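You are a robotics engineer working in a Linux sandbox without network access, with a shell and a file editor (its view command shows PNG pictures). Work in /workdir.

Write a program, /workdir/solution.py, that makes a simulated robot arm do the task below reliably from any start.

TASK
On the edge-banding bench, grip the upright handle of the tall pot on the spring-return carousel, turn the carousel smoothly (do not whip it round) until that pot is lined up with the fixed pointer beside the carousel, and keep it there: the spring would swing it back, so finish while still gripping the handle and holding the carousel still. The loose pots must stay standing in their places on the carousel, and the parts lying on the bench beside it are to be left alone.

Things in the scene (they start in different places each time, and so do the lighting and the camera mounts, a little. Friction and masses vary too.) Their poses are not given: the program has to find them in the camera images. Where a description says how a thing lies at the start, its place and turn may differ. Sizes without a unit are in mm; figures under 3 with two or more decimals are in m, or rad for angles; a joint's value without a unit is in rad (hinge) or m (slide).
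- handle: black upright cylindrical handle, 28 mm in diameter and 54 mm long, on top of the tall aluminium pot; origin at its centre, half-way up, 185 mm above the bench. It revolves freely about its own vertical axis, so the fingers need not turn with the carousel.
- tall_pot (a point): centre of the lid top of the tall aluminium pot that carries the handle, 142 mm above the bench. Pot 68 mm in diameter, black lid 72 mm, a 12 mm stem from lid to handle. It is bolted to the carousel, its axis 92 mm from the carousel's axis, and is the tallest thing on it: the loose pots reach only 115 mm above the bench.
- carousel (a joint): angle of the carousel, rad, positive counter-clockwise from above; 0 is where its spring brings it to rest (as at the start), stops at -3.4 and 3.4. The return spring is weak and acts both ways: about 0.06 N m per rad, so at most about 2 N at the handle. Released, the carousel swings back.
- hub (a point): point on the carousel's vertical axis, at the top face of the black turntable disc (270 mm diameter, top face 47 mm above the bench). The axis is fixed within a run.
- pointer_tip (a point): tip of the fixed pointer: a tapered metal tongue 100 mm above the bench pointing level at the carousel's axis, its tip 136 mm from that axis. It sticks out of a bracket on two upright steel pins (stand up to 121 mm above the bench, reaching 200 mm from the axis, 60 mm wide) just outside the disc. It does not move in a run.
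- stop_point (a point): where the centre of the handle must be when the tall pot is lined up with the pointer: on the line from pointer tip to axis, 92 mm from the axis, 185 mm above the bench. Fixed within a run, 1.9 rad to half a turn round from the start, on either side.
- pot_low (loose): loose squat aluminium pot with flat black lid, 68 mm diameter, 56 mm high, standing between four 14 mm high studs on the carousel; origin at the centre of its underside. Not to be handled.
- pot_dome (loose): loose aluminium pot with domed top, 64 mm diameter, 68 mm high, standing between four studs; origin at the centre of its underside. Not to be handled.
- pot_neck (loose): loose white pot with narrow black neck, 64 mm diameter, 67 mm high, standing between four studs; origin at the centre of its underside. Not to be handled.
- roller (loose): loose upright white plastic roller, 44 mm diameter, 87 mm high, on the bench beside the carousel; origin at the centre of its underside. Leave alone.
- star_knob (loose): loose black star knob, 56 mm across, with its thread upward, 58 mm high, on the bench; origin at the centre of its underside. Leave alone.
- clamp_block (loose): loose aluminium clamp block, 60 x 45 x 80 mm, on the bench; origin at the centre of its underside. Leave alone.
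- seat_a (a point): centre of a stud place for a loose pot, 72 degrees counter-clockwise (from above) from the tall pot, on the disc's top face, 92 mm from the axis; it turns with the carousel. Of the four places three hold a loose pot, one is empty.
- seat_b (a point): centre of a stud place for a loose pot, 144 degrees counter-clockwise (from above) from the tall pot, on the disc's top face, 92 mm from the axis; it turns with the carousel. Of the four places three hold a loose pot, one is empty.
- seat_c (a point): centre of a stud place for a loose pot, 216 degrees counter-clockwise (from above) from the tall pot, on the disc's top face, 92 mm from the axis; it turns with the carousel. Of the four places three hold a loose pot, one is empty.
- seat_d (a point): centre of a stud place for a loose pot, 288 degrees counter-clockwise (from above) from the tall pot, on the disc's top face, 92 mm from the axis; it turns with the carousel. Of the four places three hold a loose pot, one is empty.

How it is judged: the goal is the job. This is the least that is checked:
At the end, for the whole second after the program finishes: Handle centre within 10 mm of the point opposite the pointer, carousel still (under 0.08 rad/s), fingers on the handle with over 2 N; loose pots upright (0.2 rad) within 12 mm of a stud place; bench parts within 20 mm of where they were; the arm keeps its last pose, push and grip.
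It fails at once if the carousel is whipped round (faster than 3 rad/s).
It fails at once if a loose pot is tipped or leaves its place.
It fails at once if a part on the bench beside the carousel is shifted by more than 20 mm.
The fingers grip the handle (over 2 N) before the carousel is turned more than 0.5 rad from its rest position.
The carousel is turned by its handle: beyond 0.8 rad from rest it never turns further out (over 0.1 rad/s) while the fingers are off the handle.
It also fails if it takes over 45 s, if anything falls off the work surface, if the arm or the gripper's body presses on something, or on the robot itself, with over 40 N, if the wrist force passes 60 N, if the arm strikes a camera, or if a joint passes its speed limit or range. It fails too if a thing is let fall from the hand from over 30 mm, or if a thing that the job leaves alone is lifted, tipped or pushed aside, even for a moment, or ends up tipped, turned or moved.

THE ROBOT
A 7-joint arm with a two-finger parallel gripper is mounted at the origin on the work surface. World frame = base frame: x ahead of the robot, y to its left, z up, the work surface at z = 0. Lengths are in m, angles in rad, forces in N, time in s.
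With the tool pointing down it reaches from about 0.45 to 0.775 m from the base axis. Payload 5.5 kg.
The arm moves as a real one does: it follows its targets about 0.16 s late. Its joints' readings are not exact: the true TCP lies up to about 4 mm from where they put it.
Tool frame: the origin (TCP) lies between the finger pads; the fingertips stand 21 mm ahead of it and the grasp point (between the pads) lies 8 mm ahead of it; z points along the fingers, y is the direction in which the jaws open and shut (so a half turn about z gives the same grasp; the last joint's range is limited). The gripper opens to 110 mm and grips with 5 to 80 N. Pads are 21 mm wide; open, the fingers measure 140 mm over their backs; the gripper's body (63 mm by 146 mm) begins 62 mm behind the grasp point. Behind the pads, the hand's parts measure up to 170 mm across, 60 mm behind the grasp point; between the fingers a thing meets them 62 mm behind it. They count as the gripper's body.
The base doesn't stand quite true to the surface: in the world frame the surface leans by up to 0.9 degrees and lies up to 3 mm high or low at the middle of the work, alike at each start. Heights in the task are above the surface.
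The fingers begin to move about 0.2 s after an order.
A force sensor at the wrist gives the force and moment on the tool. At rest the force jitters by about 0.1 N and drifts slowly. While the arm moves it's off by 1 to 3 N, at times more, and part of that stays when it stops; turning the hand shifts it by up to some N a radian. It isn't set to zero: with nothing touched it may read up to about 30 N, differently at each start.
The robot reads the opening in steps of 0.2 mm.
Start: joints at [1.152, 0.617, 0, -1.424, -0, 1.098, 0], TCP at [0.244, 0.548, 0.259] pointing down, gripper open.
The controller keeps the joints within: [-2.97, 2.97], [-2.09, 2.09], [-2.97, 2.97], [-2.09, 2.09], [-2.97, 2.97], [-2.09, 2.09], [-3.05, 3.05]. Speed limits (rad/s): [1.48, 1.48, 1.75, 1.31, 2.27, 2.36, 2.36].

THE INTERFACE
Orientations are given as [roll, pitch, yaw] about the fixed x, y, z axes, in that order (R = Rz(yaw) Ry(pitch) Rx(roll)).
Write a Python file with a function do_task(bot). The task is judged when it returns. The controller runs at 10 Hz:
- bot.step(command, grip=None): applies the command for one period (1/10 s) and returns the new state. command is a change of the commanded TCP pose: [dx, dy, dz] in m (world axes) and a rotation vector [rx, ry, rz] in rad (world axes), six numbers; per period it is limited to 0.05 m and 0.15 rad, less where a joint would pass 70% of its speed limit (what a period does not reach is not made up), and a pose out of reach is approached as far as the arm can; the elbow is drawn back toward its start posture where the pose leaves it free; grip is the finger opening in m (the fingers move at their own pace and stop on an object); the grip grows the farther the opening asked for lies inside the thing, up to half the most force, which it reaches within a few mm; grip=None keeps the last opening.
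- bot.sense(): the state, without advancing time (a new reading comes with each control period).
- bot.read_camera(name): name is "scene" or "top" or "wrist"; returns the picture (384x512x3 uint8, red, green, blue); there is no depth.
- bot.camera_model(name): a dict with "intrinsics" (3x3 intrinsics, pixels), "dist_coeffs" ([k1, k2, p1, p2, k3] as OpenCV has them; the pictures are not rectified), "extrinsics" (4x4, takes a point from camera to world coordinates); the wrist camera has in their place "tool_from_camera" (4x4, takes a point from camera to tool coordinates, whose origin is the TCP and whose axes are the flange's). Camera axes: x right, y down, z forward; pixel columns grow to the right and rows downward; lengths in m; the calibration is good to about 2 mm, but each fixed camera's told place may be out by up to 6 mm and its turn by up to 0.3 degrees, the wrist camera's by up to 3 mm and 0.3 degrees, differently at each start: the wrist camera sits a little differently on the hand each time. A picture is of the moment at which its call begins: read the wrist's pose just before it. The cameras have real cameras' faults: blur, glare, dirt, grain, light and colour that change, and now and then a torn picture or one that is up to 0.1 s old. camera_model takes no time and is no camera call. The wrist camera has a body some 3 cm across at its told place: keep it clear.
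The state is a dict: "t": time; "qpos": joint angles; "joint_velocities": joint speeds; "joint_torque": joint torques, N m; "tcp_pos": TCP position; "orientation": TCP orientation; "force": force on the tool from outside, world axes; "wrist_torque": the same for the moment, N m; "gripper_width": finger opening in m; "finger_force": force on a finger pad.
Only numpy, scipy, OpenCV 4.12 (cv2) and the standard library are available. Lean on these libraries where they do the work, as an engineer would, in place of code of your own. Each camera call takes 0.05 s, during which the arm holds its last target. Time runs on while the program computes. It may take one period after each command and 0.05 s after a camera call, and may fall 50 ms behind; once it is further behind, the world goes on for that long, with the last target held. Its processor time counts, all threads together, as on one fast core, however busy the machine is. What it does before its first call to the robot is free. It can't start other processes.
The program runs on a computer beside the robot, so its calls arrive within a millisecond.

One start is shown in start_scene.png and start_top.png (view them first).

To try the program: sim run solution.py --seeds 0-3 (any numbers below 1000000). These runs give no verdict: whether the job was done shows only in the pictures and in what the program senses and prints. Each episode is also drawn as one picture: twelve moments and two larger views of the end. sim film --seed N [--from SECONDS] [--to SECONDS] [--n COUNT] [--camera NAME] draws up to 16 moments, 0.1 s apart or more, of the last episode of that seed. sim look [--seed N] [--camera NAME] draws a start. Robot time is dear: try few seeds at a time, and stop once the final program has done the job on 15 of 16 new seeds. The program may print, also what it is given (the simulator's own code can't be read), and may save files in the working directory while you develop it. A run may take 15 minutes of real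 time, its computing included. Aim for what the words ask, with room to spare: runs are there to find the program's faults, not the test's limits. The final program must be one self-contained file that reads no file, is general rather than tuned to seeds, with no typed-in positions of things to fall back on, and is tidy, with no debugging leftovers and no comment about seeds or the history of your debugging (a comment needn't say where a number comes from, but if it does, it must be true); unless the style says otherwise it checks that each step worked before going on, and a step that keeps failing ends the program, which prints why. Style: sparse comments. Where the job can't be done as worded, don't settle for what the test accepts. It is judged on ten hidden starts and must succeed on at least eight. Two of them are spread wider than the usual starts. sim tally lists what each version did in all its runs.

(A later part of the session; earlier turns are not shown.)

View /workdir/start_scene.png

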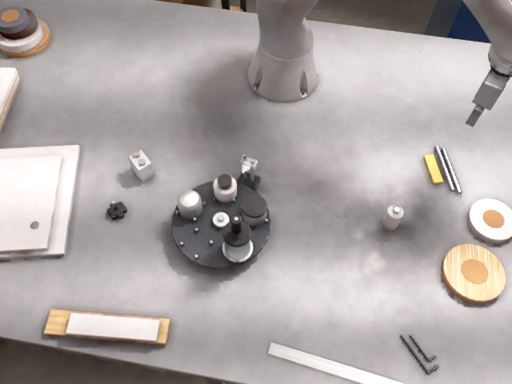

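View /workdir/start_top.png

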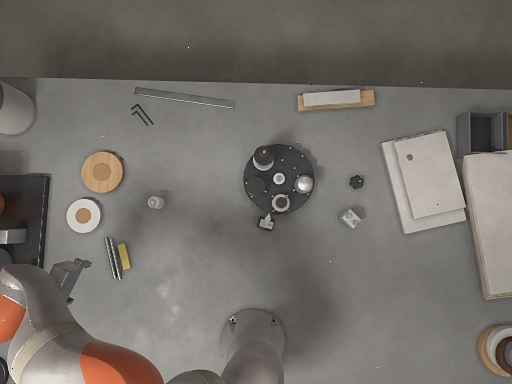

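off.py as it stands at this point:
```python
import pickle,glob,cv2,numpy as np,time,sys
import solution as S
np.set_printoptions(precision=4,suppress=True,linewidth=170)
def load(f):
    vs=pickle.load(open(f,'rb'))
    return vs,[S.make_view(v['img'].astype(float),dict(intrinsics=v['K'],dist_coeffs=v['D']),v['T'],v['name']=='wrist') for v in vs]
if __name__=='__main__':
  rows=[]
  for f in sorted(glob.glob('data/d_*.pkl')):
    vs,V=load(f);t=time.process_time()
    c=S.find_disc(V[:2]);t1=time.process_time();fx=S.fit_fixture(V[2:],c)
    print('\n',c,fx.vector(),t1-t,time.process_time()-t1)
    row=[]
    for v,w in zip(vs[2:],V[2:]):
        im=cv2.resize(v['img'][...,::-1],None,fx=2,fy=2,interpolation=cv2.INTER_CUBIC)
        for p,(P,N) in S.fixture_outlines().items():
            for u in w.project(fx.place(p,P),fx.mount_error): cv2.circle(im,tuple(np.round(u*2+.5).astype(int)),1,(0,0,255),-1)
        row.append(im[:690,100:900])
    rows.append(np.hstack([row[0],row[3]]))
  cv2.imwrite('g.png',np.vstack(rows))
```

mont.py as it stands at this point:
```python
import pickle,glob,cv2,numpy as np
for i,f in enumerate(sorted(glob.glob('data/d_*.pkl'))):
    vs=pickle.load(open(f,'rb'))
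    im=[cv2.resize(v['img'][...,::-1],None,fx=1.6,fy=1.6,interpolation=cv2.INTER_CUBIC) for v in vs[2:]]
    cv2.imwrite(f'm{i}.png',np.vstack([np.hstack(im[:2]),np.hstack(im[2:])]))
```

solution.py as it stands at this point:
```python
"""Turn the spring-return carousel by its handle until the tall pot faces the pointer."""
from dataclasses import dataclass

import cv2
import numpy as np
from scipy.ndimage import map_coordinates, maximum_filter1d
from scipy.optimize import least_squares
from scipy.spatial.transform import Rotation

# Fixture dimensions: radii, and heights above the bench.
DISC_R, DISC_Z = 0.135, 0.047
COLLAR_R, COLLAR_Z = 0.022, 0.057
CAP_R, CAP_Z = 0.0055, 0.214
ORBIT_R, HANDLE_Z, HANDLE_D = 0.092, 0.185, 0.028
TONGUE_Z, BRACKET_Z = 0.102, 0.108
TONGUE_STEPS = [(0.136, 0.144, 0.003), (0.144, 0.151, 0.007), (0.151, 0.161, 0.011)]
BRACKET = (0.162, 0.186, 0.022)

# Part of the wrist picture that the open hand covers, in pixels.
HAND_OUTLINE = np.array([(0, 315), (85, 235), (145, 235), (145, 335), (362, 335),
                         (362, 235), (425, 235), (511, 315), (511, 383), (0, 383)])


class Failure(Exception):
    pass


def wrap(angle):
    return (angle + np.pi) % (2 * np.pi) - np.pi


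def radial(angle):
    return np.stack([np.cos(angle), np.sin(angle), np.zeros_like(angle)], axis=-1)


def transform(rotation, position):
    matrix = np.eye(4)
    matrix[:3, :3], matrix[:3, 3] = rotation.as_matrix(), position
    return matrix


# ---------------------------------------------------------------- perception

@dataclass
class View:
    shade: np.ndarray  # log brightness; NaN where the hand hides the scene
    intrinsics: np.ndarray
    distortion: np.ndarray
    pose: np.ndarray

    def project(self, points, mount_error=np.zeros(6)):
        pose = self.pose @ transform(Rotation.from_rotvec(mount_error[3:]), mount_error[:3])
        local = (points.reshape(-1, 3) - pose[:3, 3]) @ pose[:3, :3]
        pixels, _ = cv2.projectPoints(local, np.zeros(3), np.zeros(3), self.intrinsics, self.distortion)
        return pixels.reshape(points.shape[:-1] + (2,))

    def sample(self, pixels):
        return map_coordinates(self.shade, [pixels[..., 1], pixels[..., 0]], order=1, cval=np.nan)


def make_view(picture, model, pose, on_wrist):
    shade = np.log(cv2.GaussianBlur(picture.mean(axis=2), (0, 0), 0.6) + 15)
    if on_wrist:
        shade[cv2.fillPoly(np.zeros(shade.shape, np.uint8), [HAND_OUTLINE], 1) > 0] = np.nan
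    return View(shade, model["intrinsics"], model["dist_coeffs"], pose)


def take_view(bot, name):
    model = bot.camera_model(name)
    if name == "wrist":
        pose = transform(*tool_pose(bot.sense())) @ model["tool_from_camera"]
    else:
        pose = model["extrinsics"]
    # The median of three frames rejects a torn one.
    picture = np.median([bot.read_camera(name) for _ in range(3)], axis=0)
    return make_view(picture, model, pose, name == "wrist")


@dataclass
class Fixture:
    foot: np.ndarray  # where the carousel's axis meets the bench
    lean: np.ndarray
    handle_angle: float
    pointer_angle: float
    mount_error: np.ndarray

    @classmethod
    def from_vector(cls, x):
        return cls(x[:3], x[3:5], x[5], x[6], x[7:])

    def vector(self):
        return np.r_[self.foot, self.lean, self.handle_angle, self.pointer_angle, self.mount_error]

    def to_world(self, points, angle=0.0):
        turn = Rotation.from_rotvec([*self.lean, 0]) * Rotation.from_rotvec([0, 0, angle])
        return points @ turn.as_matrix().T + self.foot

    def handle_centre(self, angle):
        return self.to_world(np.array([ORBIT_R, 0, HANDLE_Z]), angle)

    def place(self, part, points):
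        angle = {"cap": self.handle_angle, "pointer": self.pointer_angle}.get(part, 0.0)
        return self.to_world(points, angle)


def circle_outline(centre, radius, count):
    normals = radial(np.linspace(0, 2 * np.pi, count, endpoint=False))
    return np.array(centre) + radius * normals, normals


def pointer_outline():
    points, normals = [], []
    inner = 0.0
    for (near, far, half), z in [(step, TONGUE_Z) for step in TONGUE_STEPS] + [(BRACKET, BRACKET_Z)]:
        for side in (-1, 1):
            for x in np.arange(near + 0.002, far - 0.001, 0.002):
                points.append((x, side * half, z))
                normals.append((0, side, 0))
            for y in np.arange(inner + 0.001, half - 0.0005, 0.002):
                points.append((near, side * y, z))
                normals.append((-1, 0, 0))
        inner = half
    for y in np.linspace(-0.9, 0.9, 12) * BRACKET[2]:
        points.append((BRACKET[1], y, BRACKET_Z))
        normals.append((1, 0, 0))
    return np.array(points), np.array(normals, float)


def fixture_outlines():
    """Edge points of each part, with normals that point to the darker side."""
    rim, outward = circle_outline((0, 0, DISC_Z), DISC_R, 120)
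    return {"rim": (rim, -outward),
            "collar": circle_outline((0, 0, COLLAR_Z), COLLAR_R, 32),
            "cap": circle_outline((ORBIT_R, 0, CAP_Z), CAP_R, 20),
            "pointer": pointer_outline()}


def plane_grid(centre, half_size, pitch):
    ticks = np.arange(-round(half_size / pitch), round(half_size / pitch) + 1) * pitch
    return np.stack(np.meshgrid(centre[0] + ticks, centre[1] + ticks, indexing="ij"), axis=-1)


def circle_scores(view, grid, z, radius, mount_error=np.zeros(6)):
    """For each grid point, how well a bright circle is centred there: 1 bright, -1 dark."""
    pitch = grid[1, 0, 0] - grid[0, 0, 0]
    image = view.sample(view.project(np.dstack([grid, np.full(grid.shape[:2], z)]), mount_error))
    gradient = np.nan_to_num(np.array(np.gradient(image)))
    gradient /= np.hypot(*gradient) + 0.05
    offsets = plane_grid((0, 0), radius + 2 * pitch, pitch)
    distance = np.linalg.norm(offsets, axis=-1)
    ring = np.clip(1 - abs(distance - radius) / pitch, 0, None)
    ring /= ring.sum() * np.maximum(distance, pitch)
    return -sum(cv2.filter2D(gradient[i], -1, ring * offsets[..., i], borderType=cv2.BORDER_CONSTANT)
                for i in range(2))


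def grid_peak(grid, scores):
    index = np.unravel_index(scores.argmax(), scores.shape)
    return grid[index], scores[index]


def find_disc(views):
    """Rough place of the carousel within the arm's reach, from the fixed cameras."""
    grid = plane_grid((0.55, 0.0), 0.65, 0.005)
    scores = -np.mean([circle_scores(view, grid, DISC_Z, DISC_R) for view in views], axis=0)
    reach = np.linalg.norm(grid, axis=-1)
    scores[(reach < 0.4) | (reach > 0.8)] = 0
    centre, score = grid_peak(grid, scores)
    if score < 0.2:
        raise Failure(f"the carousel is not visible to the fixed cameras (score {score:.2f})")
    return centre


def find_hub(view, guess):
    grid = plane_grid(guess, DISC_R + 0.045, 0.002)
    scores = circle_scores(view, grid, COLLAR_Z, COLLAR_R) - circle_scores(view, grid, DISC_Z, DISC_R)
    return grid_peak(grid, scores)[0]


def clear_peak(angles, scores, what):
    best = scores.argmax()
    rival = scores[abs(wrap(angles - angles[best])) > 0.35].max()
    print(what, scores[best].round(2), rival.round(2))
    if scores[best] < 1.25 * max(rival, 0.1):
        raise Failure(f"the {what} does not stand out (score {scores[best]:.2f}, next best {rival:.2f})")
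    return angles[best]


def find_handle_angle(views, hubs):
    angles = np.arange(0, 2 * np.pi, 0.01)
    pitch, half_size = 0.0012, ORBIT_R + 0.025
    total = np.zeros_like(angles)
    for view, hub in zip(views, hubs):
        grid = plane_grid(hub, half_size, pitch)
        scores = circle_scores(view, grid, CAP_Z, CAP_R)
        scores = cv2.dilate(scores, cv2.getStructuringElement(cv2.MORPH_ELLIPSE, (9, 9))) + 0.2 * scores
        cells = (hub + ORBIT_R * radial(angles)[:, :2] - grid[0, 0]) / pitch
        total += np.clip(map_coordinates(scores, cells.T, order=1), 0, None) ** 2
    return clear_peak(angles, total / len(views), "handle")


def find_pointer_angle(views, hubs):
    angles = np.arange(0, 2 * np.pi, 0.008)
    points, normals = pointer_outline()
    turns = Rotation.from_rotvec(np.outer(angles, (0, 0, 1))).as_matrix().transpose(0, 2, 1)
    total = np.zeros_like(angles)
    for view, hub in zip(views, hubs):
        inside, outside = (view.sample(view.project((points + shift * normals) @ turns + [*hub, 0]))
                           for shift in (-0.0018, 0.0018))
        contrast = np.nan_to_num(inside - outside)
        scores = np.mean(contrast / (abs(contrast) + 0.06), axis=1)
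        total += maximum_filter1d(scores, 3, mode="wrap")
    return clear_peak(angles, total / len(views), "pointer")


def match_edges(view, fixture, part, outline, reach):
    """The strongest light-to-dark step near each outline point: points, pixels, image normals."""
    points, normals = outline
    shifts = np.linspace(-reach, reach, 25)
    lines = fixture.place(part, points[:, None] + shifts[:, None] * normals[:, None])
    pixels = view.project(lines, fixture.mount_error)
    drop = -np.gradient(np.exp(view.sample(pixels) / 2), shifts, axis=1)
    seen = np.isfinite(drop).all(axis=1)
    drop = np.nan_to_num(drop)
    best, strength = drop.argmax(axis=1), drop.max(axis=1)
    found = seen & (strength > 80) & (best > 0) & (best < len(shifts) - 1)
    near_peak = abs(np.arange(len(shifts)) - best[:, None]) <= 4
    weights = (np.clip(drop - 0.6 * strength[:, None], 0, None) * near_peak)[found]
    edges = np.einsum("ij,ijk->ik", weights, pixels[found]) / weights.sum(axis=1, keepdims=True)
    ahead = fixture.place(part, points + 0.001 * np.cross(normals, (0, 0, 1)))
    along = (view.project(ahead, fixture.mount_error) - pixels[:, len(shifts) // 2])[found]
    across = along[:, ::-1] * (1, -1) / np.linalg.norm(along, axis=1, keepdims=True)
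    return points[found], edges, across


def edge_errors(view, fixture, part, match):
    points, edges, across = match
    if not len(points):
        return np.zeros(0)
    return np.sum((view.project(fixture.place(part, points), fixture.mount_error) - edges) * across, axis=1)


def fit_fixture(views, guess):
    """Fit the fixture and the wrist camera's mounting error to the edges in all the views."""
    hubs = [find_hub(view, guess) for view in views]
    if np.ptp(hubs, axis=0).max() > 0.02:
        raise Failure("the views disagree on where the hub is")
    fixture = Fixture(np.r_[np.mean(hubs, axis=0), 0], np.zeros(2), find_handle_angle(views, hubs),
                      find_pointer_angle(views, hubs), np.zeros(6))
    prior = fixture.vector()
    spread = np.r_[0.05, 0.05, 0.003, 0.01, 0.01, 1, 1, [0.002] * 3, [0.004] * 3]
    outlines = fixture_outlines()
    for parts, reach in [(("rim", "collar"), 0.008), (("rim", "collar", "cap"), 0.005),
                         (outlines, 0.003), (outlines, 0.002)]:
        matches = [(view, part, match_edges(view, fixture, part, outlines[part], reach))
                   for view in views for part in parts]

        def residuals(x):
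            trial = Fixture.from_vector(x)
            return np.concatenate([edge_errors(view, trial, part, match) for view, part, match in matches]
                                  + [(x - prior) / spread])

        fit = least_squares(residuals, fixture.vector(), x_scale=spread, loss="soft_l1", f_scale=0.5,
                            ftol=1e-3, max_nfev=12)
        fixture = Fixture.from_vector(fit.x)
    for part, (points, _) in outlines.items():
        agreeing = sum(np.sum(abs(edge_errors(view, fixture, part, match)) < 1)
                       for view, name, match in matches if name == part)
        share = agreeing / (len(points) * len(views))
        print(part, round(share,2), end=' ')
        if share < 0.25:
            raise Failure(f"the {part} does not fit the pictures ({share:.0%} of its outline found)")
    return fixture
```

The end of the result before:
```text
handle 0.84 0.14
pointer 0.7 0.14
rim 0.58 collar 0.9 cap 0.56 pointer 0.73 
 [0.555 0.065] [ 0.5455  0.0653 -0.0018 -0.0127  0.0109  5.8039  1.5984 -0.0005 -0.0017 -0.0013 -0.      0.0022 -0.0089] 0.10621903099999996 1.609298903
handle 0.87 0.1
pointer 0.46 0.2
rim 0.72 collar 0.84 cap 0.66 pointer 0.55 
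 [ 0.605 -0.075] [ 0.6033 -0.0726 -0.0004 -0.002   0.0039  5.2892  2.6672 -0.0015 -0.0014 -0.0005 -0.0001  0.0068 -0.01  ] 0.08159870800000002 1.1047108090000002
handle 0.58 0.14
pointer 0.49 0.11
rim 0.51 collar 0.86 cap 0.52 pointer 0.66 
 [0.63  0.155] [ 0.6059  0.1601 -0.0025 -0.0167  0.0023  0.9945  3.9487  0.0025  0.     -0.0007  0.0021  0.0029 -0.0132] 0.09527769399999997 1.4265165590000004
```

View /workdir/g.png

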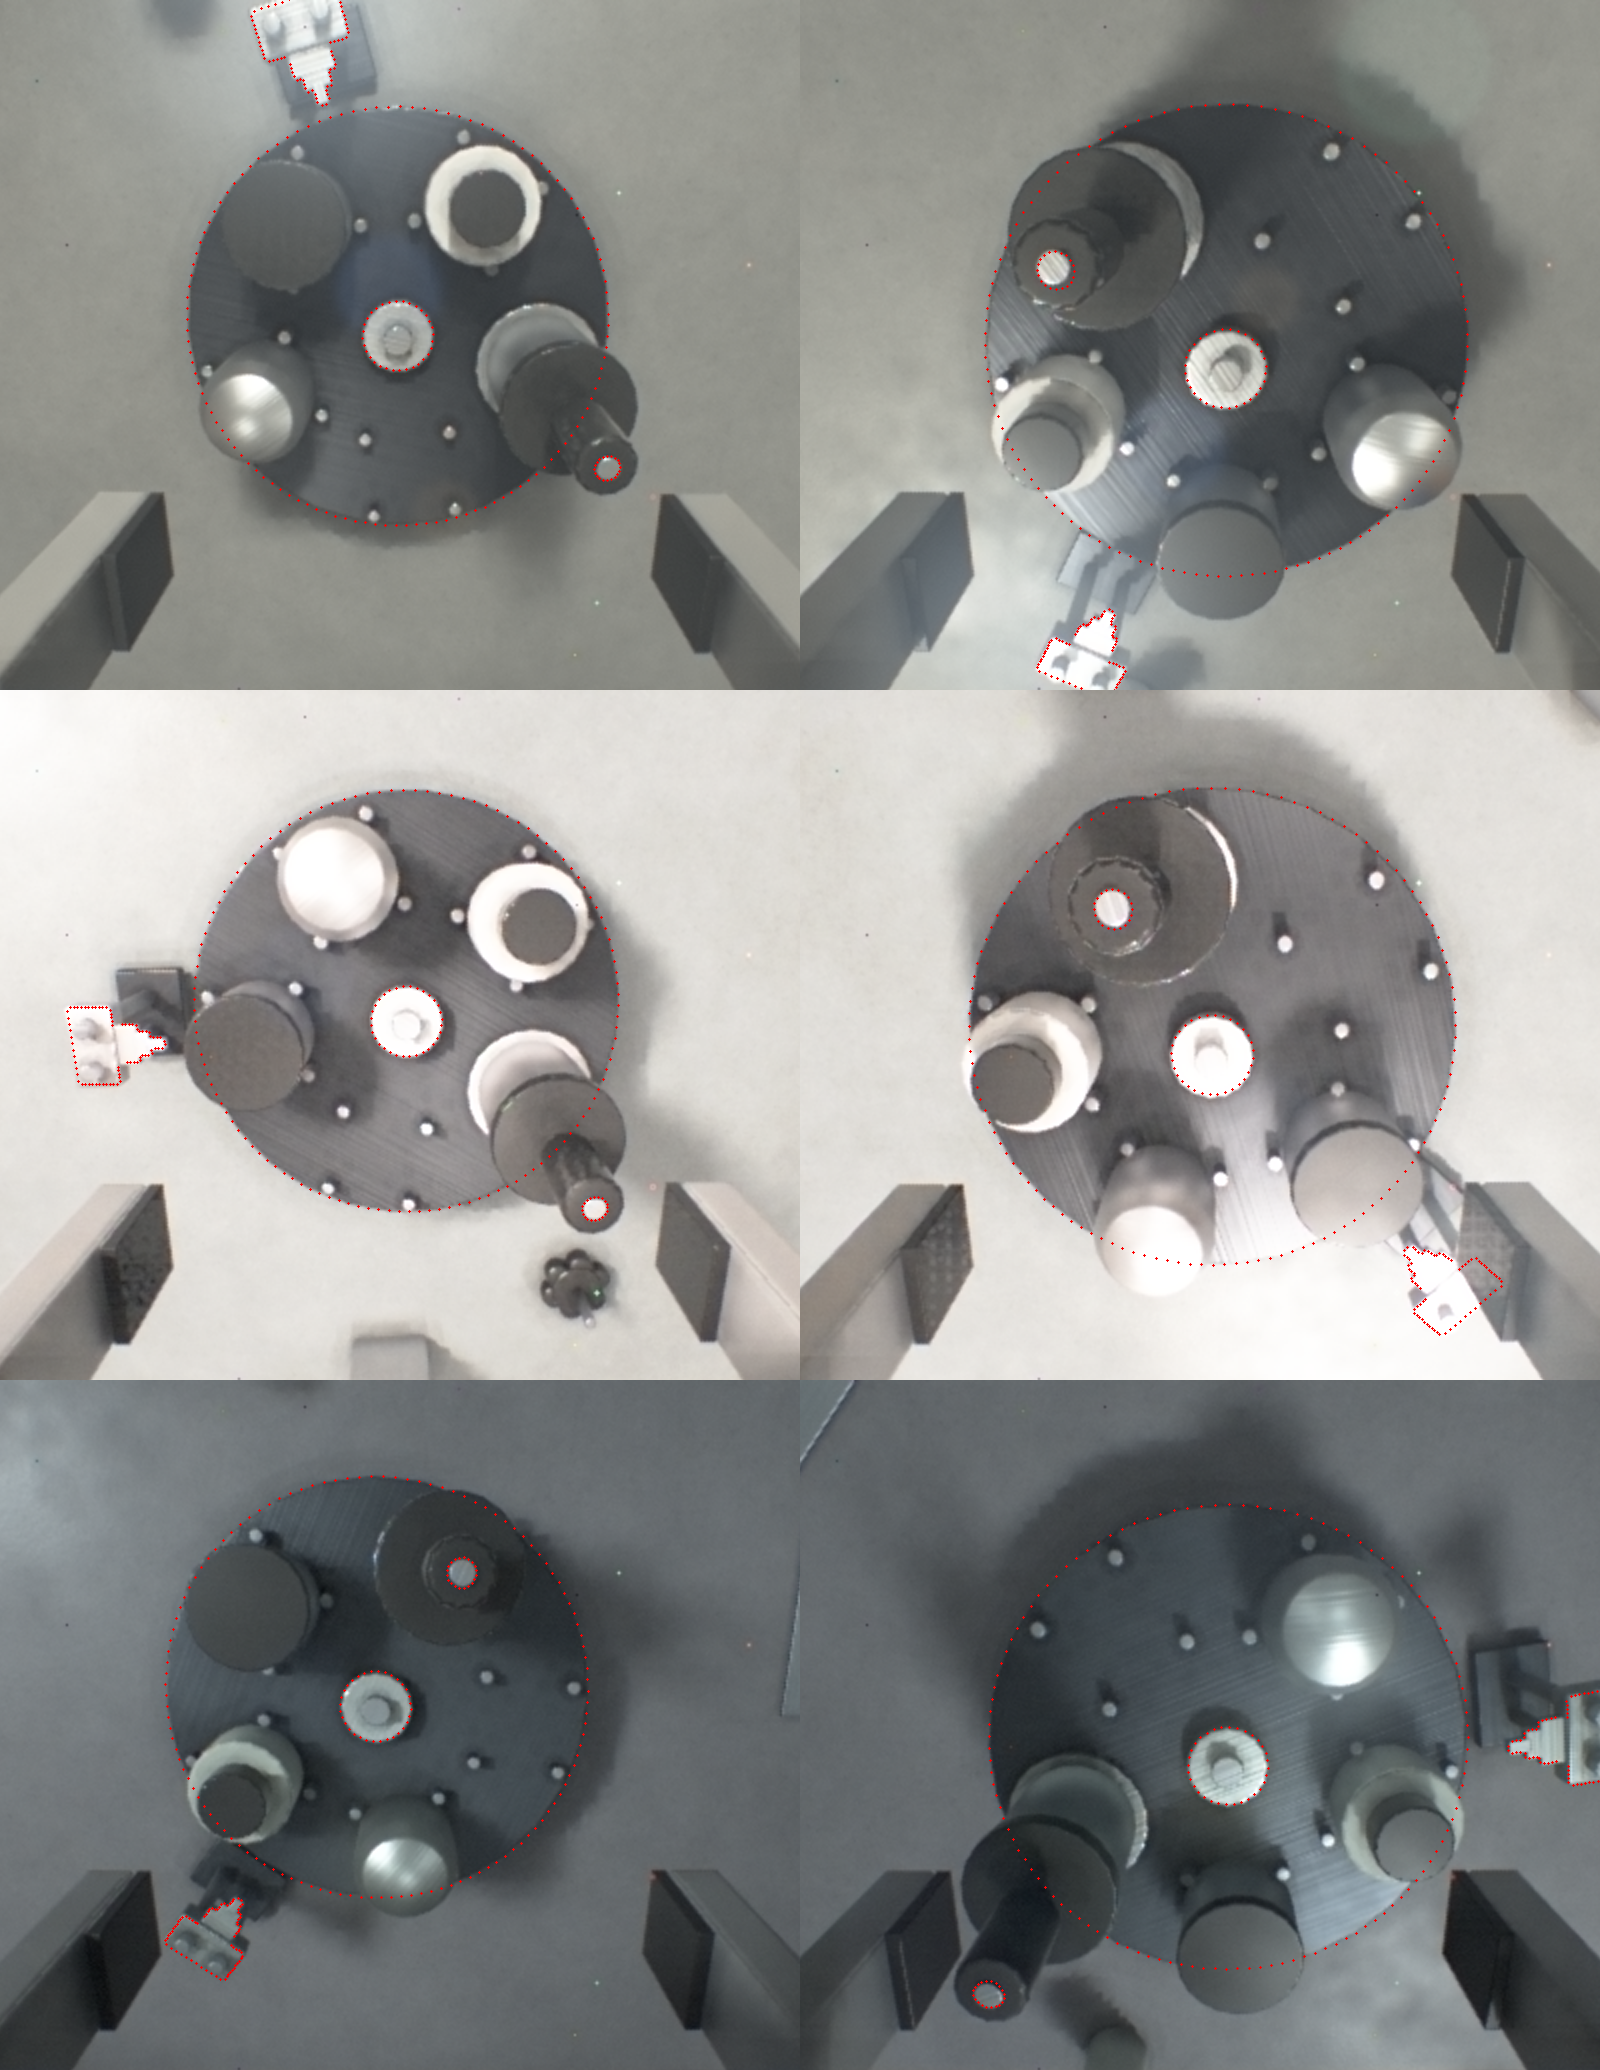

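```bash
cd /workdir; cat > dims.py <<'E'
from off import *
from scipy.optimize import least_squares
data=[]
O=S.fixture_outlines()
for f in sorted(glob.glob('data/d_*.pkl')):
    vs,V=load(f);c=S.find_disc(V[:2]);fx=S.fit_fixture(V[2:],c)
    print(S.find_disc(V[:1]),S.find_disc(V[1:2]),fx.foot)
    data.append((fx,[(v,p,S.match_edges(v,fx,p,O[p],.002)) for v in V[2:] for p in O]))
spread = np.r_[0.05, 0.05, 0.003, 0.01, 0.01, 1, 1, [0.002] * 3, [0.004] * 3]
def adj(p,P,d):
    P=P.copy()
    if p=='rim':P[:,:2]*=1+d[0]/.135
    if p=='collar':P[:,:2]*=1+d[1]/.022;P[:,2]+=d[2]
    if p=='cap':c=np.array([.092,0]);P[:,:2]=c+(P[:,:2]-c)*(1+d[3]/S.CAP_R);P[:,2]+=d[4]
    if p=='pointer':
        b=P[:,2]>S.TONGUE_Z+.001;P[~b,2]+=d[5];P[b,2]+=d[6];P[b,0]+=d[7];P[b,1]*=1+d[8]/.022
    return P
for foc in (0,1):
  def res(x):
    d=x[:12];r=[d[:9]/.004,d[9:]/np.array([.01,3,3])]
    for i,(fx,M) in enumerate(data):
        y=x[12+13*i:25+13*i];t=S.Fixture.from_vector(y);pr=fx.vector();pr[2:5]=0;pr[7:]=0
        r.append((y-pr)/spread)
        for v,p,(P,e,a) in M:
            e=(e-[255.5,191.5])*(1+foc*d[9])+[255.5,191.5]+foc*d[10:12]
            r.append(S.edge_errors(v,t,p,(adj(p,P,d),e,a)))
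    return np.concatenate(r)
  s=least_squares(res,np.concatenate([np.zeros(12)]+[f.vector() for f,_ in data]),loss='soft_l1',f_scale=.4,x_scale='jac',max_nfev=25)
  print(s.cost,np.median(abs(s.fun)),s.x[:12]);print(s.x[12:].reshape(-1,13))
E
python3 dims.py
```

```text
handle 0.84 0.14
pointer 0.7 0.14
rim 0.58 collar 0.9 cap 0.56 pointer 0.73 [0.555 0.065] [0.55  0.065] [ 0.5455  0.0653 -0.0018]
handle 0.87 0.1
pointer 0.46 0.2
rim 0.72 collar 0.84 cap 0.66 pointer 0.55 [ 0.605 -0.075] [ 0.6   -0.075] [ 0.6033 -0.0726 -0.0004]
handle 0.58 0.14
pointer 0.49 0.11
rim 0.51 collar 0.86 cap 0.52 pointer 0.66 [0.605 0.165] [0.63  0.155] [ 0.6059  0.1601 -0.0025]
167.3844378175105 0.255460897700827 [-0.0011 -0.0006  0.0036 -0.0006 -0.0004  0.0002 -0.0033  0.0009  0.0001  0.      0.     -0.    ]
[[ 0.5456  0.0652 -0.0003 -0.0103  0.0099  5.8168  1.6086 -0.0006 -0.0011 -0.0004 -0.0002  0.0028 -0.0169]
 [ 0.6034 -0.0729  0.0015 -0.01    0.0085  5.2711  2.6748 -0.0013 -0.0005  0.0003  0.0008  0.0064 -0.0106]
 [ 0.6061  0.1601 -0.0007 -0.0097  0.0079  1.0198  3.9443  0.0013  0.0003 -0.0002  0.0014  0.0059 -0.0172]]
165.94260079400908 0.26016944641109585 [-0.0014 -0.0006  0.0036 -0.0006 -0.0005 -0.0003 -0.0037  0.0008  0.     -0.0042  0.8526 -0.2119]
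[[ 0.5456  0.0652 -0.0008 -0.0087  0.0087  5.8191  1.6064 -0.0005 -0.0013 -0.0007 -0.0006  0.0002 -0.0153]
 [ 0.6034 -0.0729  0.0009 -0.0099  0.0079  5.2721  2.675  -0.0013 -0.0006  0.0002  0.0003  0.0042 -0.0105]
 [ 0.6062  0.1601 -0.0013 -0.0096  0.0084  1.0193  3.9418  0.0015  0.     -0.0005  0.0007  0.003  -0.0152]]
```

```bash
cd /workdir; python3 - <<'E'
s=open('solution.py').read()
s=s.replace("DISC_R, DISC_Z = 0.135, 0.047","DISC_R, DISC_Z = 0.134, 0.047").replace("0.022, 0.057","0.0214, 0.0605").replace("0.0055, 0.214","0.005, 0.2135")
s=s.replace("0.102, 0.108","0.102, 0.105").replace("(0.162, 0.186, 0.022)","(0.163, 0.187, 0.022)")
s=s.replace("# Fixture dimensions: radii, and heights above the bench.","# Fixture dimensions as the cameras see them: radii, and heights above the bench.")
s=s.replace("DISC_R + 0.045","DISC_R + 0.03").replace("[0.002] * 3, [0.004] * 3]","[0.002] * 3, 0.004, 0.005, 0.01]")
s=s.replace("    print(what, scores[best].round(2), rival.round(2))\n","").replace("        print(part, round(share,2), end=' ')\n","")
s=s.replace('''

class Failure''','''
# Survey poses: turn of the hand from facing the base, and TCP height.
SURVEY = [(1.3, 0.36), (0.0, 0.32), (-1.3, 0.35)]
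SECOND_SURVEY = [(-0.65, 0.38), (0.65, 0.34)]

PERIOD = 0.1
GRASP_AHEAD = 0.008
CLEAR_Z = 0.28
OPENING = 0.07
SQUEEZE = 0.002
MIN_GRIP_FORCE = 4.0
TURN_RATE = 0.55
FORCE_DEADBAND = 2.5
YIELD_PER_NEWTON = 0.00004
MAX_YIELD = 0.012
MAX_FORCE = 35.0


class Failure''',1)
s=s.replace('''

# ---------------------------------------------------------------- perception''','''

def tool_pose(state):
    return Rotation.from_euler("xyz", state["orientation"]), np.array(state["tcp_pos"])


# ---------------------------------------------------------------- perception''',1)
s+='''

# -------------------------------------------------------------------- motion

def ease(duration):
    """Fractions of a smooth start-to-stop move, one per control period."""
    steps = max(int(np.ceil(duration / PERIOD)), 4)
    return (1 - np.cos(np.pi * np.arange(1, steps + 1) / steps)) / 2


def pointing_down(camera_bearing):
    return Rotation.from_euler("xyz", [np.pi, 0, np.pi + camera_bearing])


class Arm:
    """Keeps track of the commanded pose, since the robot only takes changes to it."""

    def __init__(self, bot):
        self.bot = bot
        self.rotation, self.position = tool_pose(bot.sense())

    def command(self, position, rotation):
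        change = np.r_[position - self.position, (rotation * self.rotation.inv()).as_rotvec()]
        self.position, self.rotation = position, rotation
        return self.bot.step(change)

    def hold(self, periods, grip=None):
        return [self.bot.step(np.zeros(6), grip) for _ in range(periods)]

    def resting_force(self):
        return np.mean([state["force"] for state in self.hold(3)], axis=0)

    def move(self, goal, rotation, speed=0.25, free_force=None):
        """Move in a straight line; given the force read in free air, stop at any contact."""
        for _ in range(3):
            start, start_rotation = self.position, self.rotation
            turn = (rotation * start_rotation.inv()).as_rotvec()
            for part in ease(max(np.linalg.norm(goal - start) / speed, np.linalg.norm(turn) / 0.8)):
                state = self.command(start + part * (goal - start),
                                     Rotation.from_rotvec(part * turn) * start_rotation)
                if free_force is not None and np.linalg.norm(state["force"] - free_force) > 10:
                    self.rotation, self.position = tool_pose(self.hold(4)[-1])
                    raise Failure("the hand met something on its way down to the handle")
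            self.rotation, self.position = tool_pose(self.hold(5)[-1])
            if np.linalg.norm(self.position - goal) < 0.002 and (rotation * self.rotation.inv()).magnitude() < 0.02:
                return
        raise Failure(f"the arm cannot reach {goal.round(3)}")


# ---------------------------------------------------------------------- task

def survey(arm):
    bot = arm.bot
    centre = with_retries(lambda: find_disc([take_view(bot, "top"), take_view(bot, "scene")]), 3)
    azimuth = np.arctan2(centre[1], centre[0])
    arm.move(np.r_[arm.position[:2], CLEAR_Z + 0.02], arm.rotation)
    views, rounds = [], iter([SURVEY, SECOND_SURVEY])

    def look_and_fit():
        for turn, height in next(rounds):
            arm.move(np.r_[centre, height] + 0.015 * radial(azimuth + turn), pointing_down(azimuth + turn))
            views.append(take_view(bot, "wrist"))
        return fit_fixture(views, centre)

    return with_retries(look_and_fit, 2)


def with_retries(step, attempts):
    for _ in range(attempts - 1):
        try:
            return step()
        except Failure as failure:
            print(f"Trying again: {failure}")
    return step()


def tcp_on_handle(fixture, angle):
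    return fixture.handle_centre(angle) + [0, 0, GRASP_AHEAD]


def holds_handle(state):
    return state["finger_force"] > MIN_GRIP_FORCE and abs(state["gripper_width"] - HANDLE_D) < 0.004


def grip_handle(arm, fixture):
    """Grip the handle from above and return the force read before touching it."""
    # At the goal the jaws close along the handle's path, so they fix the carousel's angle there.
    azimuth = np.arctan2(fixture.foot[1], fixture.foot[0])
    rotation = pointing_down(azimuth + wrap(2 * (fixture.pointer_angle - azimuth)) / 2)
    grasp = tcp_on_handle(fixture, fixture.handle_angle)
    arm.hold(1, OPENING)
    arm.move(np.r_[grasp[:2], CLEAR_Z], rotation)
    arm.move(grasp, rotation, speed=0.07, free_force=arm.bot.sense()["force"])
    free_force = arm.resting_force()
    arm.hold(6, HANDLE_D + 0.008)
    for opening in np.arange(HANDLE_D + 0.006, HANDLE_D - SQUEEZE, -0.002):
        arm.hold(1, opening)
    for _ in range(15):
        if all(holds_handle(state) for state in arm.hold(3, HANDLE_D - SQUEEZE)):
            return free_force
    raise Failure("the fingers did not close on the handle")


def turn_to_pointer(arm, fixture, free_force):
    """Lead the handle round its orbit, giving way in the directions in which it cannot move."""
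    sweep = wrap(fixture.pointer_angle - fixture.handle_angle)
    parts = np.r_[np.zeros(3), ease(abs(sweep) / TURN_RATE), np.ones(8)]
    give = np.zeros(3)
    for angle in fixture.handle_angle + sweep * parts:
        state = arm.command(tcp_on_handle(fixture, angle) + give, arm.rotation)
        force = state["force"] - free_force
        outward = np.r_[state["tcp_pos"][:2] - fixture.handle_centre(angle)[:2] + ORBIT_R * radial(angle)[:2], 0]
        for direction in (outward / np.linalg.norm(outward), np.array([0, 0, 1.0])):
            push = force @ direction
            give += YIELD_PER_NEWTON * (push - np.clip(push, -FORCE_DEADBAND, FORCE_DEADBAND)) * direction
        if not holds_handle(state):
            raise Failure("the grip on the handle was lost")
        if np.linalg.norm(force) > MAX_FORCE or np.linalg.norm(give) > MAX_YIELD:
            raise Failure("the carousel resists or does not follow the expected circle")


def confirm_lined_up(arm, fixture):
    states = arm.hold(5)
    miss = np.linalg.norm((states[-1]["tcp_pos"] - tcp_on_handle(fixture, fixture.pointer_angle))[:2])
    if not all(holds_handle(state) for state in states):
        raise Failure("the grip on the handle was lost")
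    if np.linalg.norm(states[-1]["tcp_pos"] - states[0]["tcp_pos"]) > 0.001:
        raise Failure("the carousel has not come to rest")
    if miss > 0.006:
        raise Failure(f"the hand ended {miss * 1000:.1f} mm from the stop point")
    print(f"Lined up: holding the handle {miss * 1000:.1f} mm from the estimated stop point.")


def do_task(bot):
    arm = Arm(bot)
    try:
        fixture = survey(arm)
        free_force = grip_handle(arm, fixture)
        turn_to_pointer(arm, fixture, free_force)
        confirm_lined_up(arm, fixture)
    except Failure as failure:
        print(f"Stopped: {failure}")
'''
open('solution.py','w').write(s)
E
cat > tail.txt <<'E'


# ---- dev wrapper
import pickle
_do=do_task;_fit=fit_fixture;REC={'log':[],'pics':[]}
def fit_fixture(v,g):
    REC['views']=list(v);REC['guess']=g;f=_fit(v,g);REC['fx']=f.vector();return f
class Spy:
    def __init__(s,b):s.b=b
    def __getattr__(s,n):return getattr(s.b,n)
    def step(s,c,grip=None):
        r=s.b.step(c,grip);REC['log'].append(r);return r
def do_task(bot):
    np.set_printoptions(precision=4,suppress=True,linewidth=170)
    _do(Spy(bot));print('t',bot.sense()['t'],REC.get('fx'))
    for n in('wrist','top','scene'):
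        REC['pics'].append((bot.sense(),bot.camera_model(n),np.median([bot.read_camera(n) for _ in range(3)],axis=0).astype('u1')))
    REC['views']=[(v.shade.astype('f4'),v.intrinsics,v.distortion,v.pose) for v in REC['views']]
    pickle.dump(REC,open('data/r_%.4f_%.4f.pkl'%tuple(REC.get('fx',REC['guess'])[:2]),'wb'))
E
cat > logs.py <<'E'
import pickle,glob,os,sys,numpy as np
np.set_printoptions(precision=1,suppress=True,linewidth=170)
for f in sorted(glob.glob('data/r_*'),key=os.path.getmtime)[-int(sys.argv[1]):]:
    R=pickle.load(open(f,'rb'));L=R['log'];print(f)
    i=next(k for k,s in enumerate(L) if s['gripper_width']<.06);f0=L[i-4]['force']
    for s in L[i-4:i+20]+L[i+20::3]:print('%.1f'%s['t'],s['tcp_pos']*1000,s['force']-f0,'%.1f %.1f'%(s['gripper_width']*1000,s['finger_force']))
E
python3 off.py; cat solution.py tail.txt > dev.py; sim run dev.py --seeds 0-1; python3 logs.py 2
```

```text

 [0.555 0.065] [ 0.5455  0.0652 -0.0004 -0.0101  0.0107  5.818   1.5781 -0.0007 -0.0014 -0.0005 -0.0008  0.003  -0.0182] 0.08790950100000017 0.717136107

 [ 0.605 -0.075] [ 0.6034 -0.0728  0.0013 -0.009   0.0083  5.2752  2.6769 -0.0015 -0.0006  0.0003  0.0005  0.0071 -0.0136] 0.06421242299999985 0.9448038530000002

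 [0.63  0.155] [ 0.6062  0.1601 -0.0008 -0.01    0.009   1.0246  3.916   0.0011 -0.     -0.0003  0.0009  0.0065 -0.02  ] 0.13085897800000001 0.6335758879999998
seed 0: ran (23.49 s, 0.39 s of it while the program computed)
  peaks (forces smoothed over 0.04 s; joint_speed as a share of its limit): {'wrist_N': 5.38, 'joint_speed': 0.5}
  printed:
    Lined up: holding the handle 2.2 mm from the estimated stop point.
    t 21.7417 [ 0.6036 -0.0727  0.0013 -0.0095  0.0094  5.2562  2.6626  0.0001 -0.0008  0.0003  0.0005  0.0021  0.0018]
seed 1: ran (24.6 s, 0.4 s of it while the program computed)
  peaks (forces smoothed over 0.04 s; joint_speed as a share of its limit): {'wrist_N': 4.87, 'joint_speed': 0.47}
  printed:
    Lined up: holding the handle 0.4 mm from the estimated stop point.
    t 22.85 [ 0.6064  0.1607 -0.0006 -0.0091  0.0074  1.0022  3.9294  0.0031  0.0002 -0.0002  0.0012  0.0005 -0.0017]
seed 0 drawn, picture: /workdir/pics/film_6_0.png
seed 1 drawn, picture: /workdir/pics/film_6_1.png
2 run
data/r_0.6036_-0.0727.pkl
13.6 [ 653.  -149.7  194.6] [0. 0. 0.] 69.9 0.0
13.7 [ 653.  -149.7  194.6] [0.1 0.  0.1] 69.9 0.0
13.8 [ 653.  -149.7  194.6] [0.  0.1 0. ] 69.9 0.0
13.9 [ 653.  -149.7  194.6] [-0.1  0.1  0.1] 69.9 0.0
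14.0 [ 653.  -149.7  194.6] [-0.   0.1  0.1] 46.0 0.0
14.1 [ 653.  -149.7  194.6] [ 0.   0.1 -0. ] 37.2 0.0
14.2 [ 653.  -149.7  194.6] [0.  0.1 0.1] 36.1 0.0
14.3 [ 653.  -149.7  194.6] [-0.1  0.   0.1] 36.1 0.0
14.4 [ 653.  -149.7  194.6] [0.  0.1 0.1] 36.1 0.0
14.5 [ 653.  -149.7  194.6] [-0.   0.   0.1] 36.1 0.0
14.6 [ 653.  -149.7  194.6] [-0.1 -0.   0. ] 34.2 0.0
14.7 [ 653.  -149.7  194.6] [-0.  0. -0.] 32.2 0.0
14.8 [ 653.  -149.7  194.6] [-0.1 -0.   0.1] 30.4 0.0
14.9 [ 653.  -149.7  194.6] [0.  0.2 0.1] 28.3 0.2
15.0 [ 652.9 -149.7  194.6] [-0.4  0.6  0.3] 27.6 39.9
15.1 [ 652.9 -149.7  194.6] [-0.4  0.6  0.3] 27.6 39.9
15.2 [ 652.9 -149.7  194.6] [-0.2  0.6  0.4] 27.6 39.9
15.3 [ 652.9 -149.7  194.6] [-0.4  0.5  0.3] 27.6 39.9
15.4 [ 652.9 -149.7  194.6] [-0.4  0.5  0.4] 27.6 39.9
15.5 [ 652.9 -149.7  194.6] [-0.2  0.6  0.4] 27.6 39.9
15.6 [ 652.9 -149.7  194.6] [-0.2  0.5  0.4] 27.6 39.9
15.7 [ 652.9 -149.7  194.6] [0.  0.5 0.4] 27.6 39.9
15.8 [ 652.7 -149.8  194.6] [0.1 0.7 0.2] 27.6 39.9
15.9 [ 652.2 -150.1  194.6] [0.2 0.7 0.2] 27.6 39.9
16.0 [ 651.3 -150.6  194.6] [0.6 0.1 0.3] 27.6 39.9
16.3 [ 646.  -153.5  194.6] [ 1.2 -0.8 -1.1] 27.6 39.9
16.6 [ 636.5 -157.7  194.8] [ 1.6 -2.1 -1.3] 27.6 39.9
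16.9 [ 622.8 -161.6  195. ] [ 1.8 -4.9 -2.1] 27.6 39.9
17.2 [ 605.4 -163.5  195.1] [ 1.  -5.4 -1.2] 27.6 39.9
17.5 [ 585.3 -161.5  195.3] [-0.  -4.6 -1.7] 27.6 39.9
17.8 [ 564.5 -154.4  195.4] [-0.9 -4.7 -0.1] 27.6 39.9
18.1 [ 545.2 -141.8  195.5] [-3.5 -4.9  0.6] 27.6 39.9
18.4 [ 529.5 -124.8  195.5] [-3.5 -3.   1.5] 27.6 39.9
18.7 [ 518.9 -105.   195.4] [-3.2 -2.9  2.4] 27.6 39.9
19.0 [513.5 -84.9 195.2] [-4.1 -2.2  2.1] 27.6 39.9
19.3 [512.7 -66.5 195.1] [-3.  -1.6  1.2] 27.6 39.9
19.6 [514.8 -51.3 194.9] [-3.7 -0.2  2.3] 27.6 39.9
19.9 [518.  -40.2 194.7] [-3.5 -0.7  1.7] 27.6 39.9
20.2 [520.9 -33.3 194.7] [-2.8 -0.7  1.1] 27.6 39.9
20.5 [522.2 -30.5 194.6] [-2.5 -0.6  1.3] 27.6 39.9
20.8 [522.3 -30.3 194.6] [-2.6 -0.7  1.2] 27.6 39.9
21.1 [522.3 -30.3 194.6] [-2.7 -0.6  1.3] 27.6 39.9
21.4 [522.3 -30.3 194.6] [-2.6 -0.6  1.3] 27.6 39.9
21.7 [522.3 -30.3 194.6] [-2.7 -0.7  1.2] 27.6 39.9
data/r_0.6064_0.1607.pkl
14.2 [657.3 239.9 191.3] [0. 0. 0.] 69.9 0.0
14.2 [657.3 239.9 191.3] [-0.1  0.1  0.1] 69.9 0.0
14.3 [657.3 239.9 191.3] [-0. -0.  0.] 69.9 0.0
14.4 [657.3 239.9 191.3] [-0.2 -0.   0.1] 69.9 0.0
14.6 [657.3 239.9 191.3] [-0.1  0.  -0. ] 46.0 0.0
14.7 [657.3 239.9 191.3] [-0.1 -0.2  0.1] 37.2 0.0
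14.8 [657.3 239.9 191.3] [-0.  -0.1 -0. ] 36.1 0.0
14.8 [657.3 239.9 191.3] [-0.2  0.   0.1] 36.1 0.0
14.9 [657.3 239.9 191.3] [-0. -0.  0.] 36.1 0.0
15.1 [657.3 239.9 191.3] [-0.2  0.1 -0. ] 36.1 0.0
15.2 [657.3 239.9 191.3] [-0.1 -0.  -0.1] 34.2 0.0
15.2 [657.3 239.9 191.3] [-0.   0.1 -0.1] 32.2 0.0
15.3 [657.3 239.9 191.3] [-0.   0.1  0.1] 30.4 0.0
15.4 [657.3 239.9 191.3] [-0.1  0.1  0. ] 28.3 0.0
15.6 [657.3 239.9 191.3] [ 0.2  0.2 -0.2] 27.6 40.0
15.7 [657.3 239.9 191.3] [ 0.3  0.3 -0.2] 27.6 40.0
15.8 [657.3 239.9 191.3] [ 0.1  0.3 -0.2] 27.6 40.0
15.8 [657.3 239.9 191.3] [ 0.3  0.3 -0. ] 27.6 40.0
15.9 [657.3 239.9 191.3] [ 0.2  0.2 -0.1] 27.6 40.0
16.1 [657.3 239.9 191.3] [0.2 0.3 0. ] 27.6 40.0
16.1 [657.3 239.9 191.3] [0.3 0.3 0.1] 27.6 40.0
16.2 [657.3 239.9 191.3] [ 0.3  0.3 -0. ] 27.6 40.0
16.4 [657.1 240.  191.3] [0.3 0.1 0.1] 27.6 40.0
16.4 [656.7 240.3 191.3] [0.5 0.2 0.2] 27.6 40.0
16.6 [655.9 240.8 191.3] [0.2 0.1 0. ] 27.6 40.0
16.9 [651.2 243.4 191.3] [ 0.5 -0.4  0.1] 27.6 40.0
17.1 [642.7 247.3 191.3] [ 0.5 -0.7 -0.1] 27.6 40.0
17.4 [630.5 251.3 191.4] [ 0.1 -1.9  1. ] 27.6 40.0
17.8 [614.7 253.7 191.5] [ 0.2 -2.7  1.3] 27.6 40.0
18.1 [596.1 253.1 191.7] [ 1.7 -3.   1.3] 27.6 40.0
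18.4 [576.  247.9 191.9] [ 2.5 -2.8  1.9] 27.6 40.0
18.6 [556.3 237.5 192.2] [ 3.1 -2.6  1.9] 27.6 40.0
18.9 [539.1 222.1 192.5] [ 3.3 -0.9  2.4] 27.6 40.0
19.2 [526.3 202.8 192.9] [ 3.4 -0.1  4.1] 27.6 40.0
19.6 [518.7 181.5 193.2] [2.3 0.8 2.7] 27.6 40.0
19.9 [516.6 160.3 193.5] [2.1 1.6 2.5] 27.6 40.0
20.1 [519.  141.  193.7] [1.6 2.5 3.7] 27.6 40.0
20.4 [524.2 124.9 193.9] [2.  2.9 1.2] 27.6 40.0
20.8 [530.7 112.6 193.9] [0.3 2.5 2.4] 27.6 40.0
21.1 [536.8 104.1 194. ] [0.  2.4 2.9] 27.6 40.0
21.4 [541.1  99.  194. ] [-0.5  2.5  2.6] 27.6 40.0
21.6 [543.   97.1 194. ] [-0.2  2.7  2.4] 27.6 40.0
21.9 [543.2  96.9 194. ] [0.1 3.  1.8] 27.6 40.0
22.2 [543.2  96.9 194. ] [0.1 3.1 1.9] 27.6 40.0
22.6 [543.2  96.9 194. ] [0.  3.  1.9] 27.6 40.0
22.9 [543.2  96.9 194. ] [0.1 2.9 1.7] 27.6 40.0
```

View /workdir/pics/film_6_0.png

```bash
cd /workdir; cat > fin.py <<'E'
import pickle,glob,os,sys,numpy as np,cv2
import solution as S
rows=[]
for f in sorted(glob.glob('data/r_*'),key=os.path.getmtime)[-int(sys.argv[1]):]:
    R=pickle.load(open(f,'rb'));fx=S.Fixture.from_vector(R['fx']);row=[]
    for k,(s,m,im) in enumerate(R['pics']):
        T=S.transform(*S.tool_pose(s))@m['tool_from_camera'] if k==0 else m['extrinsics']
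        v=S.make_view(im.astype(float),m,T,False)
        if k==0:
            o=cv2.resize(im[...,::-1],None,fx=1.5,fy=1.5)
            for P in [fx.to_world(S.pointer_outline()[0],fx.pointer_angle),fx.to_world(S.circle_outline((.092,0,.142),.036,60)[0],fx.pointer_angle),fx.to_world(S.circle_outline((0,0,S.COLLAR_Z),S.COLLAR_R,30)[0])]:
                for u in v.project(P,fx.mount_error):cv2.circle(o,tuple(np.round(u*1.5+.25).astype(int)),1,(0,0,255),-1)
        else:
            u=v.project(fx.to_world(np.array([[.05,0,.1]]),fx.pointer_angle))[0]
            o=cv2.resize(cv2.getRectSubPix(im[...,::-1].copy(),(120,144),tuple(map(float,u))),(480,576),interpolation=cv2.INTER_CUBIC)
        row.append(o)
    rows.append(np.hstack(row))
cv2.imwrite('g.png',np.vstack(rows))
E
python3 fin.py 2
```

View /workdir/g.png

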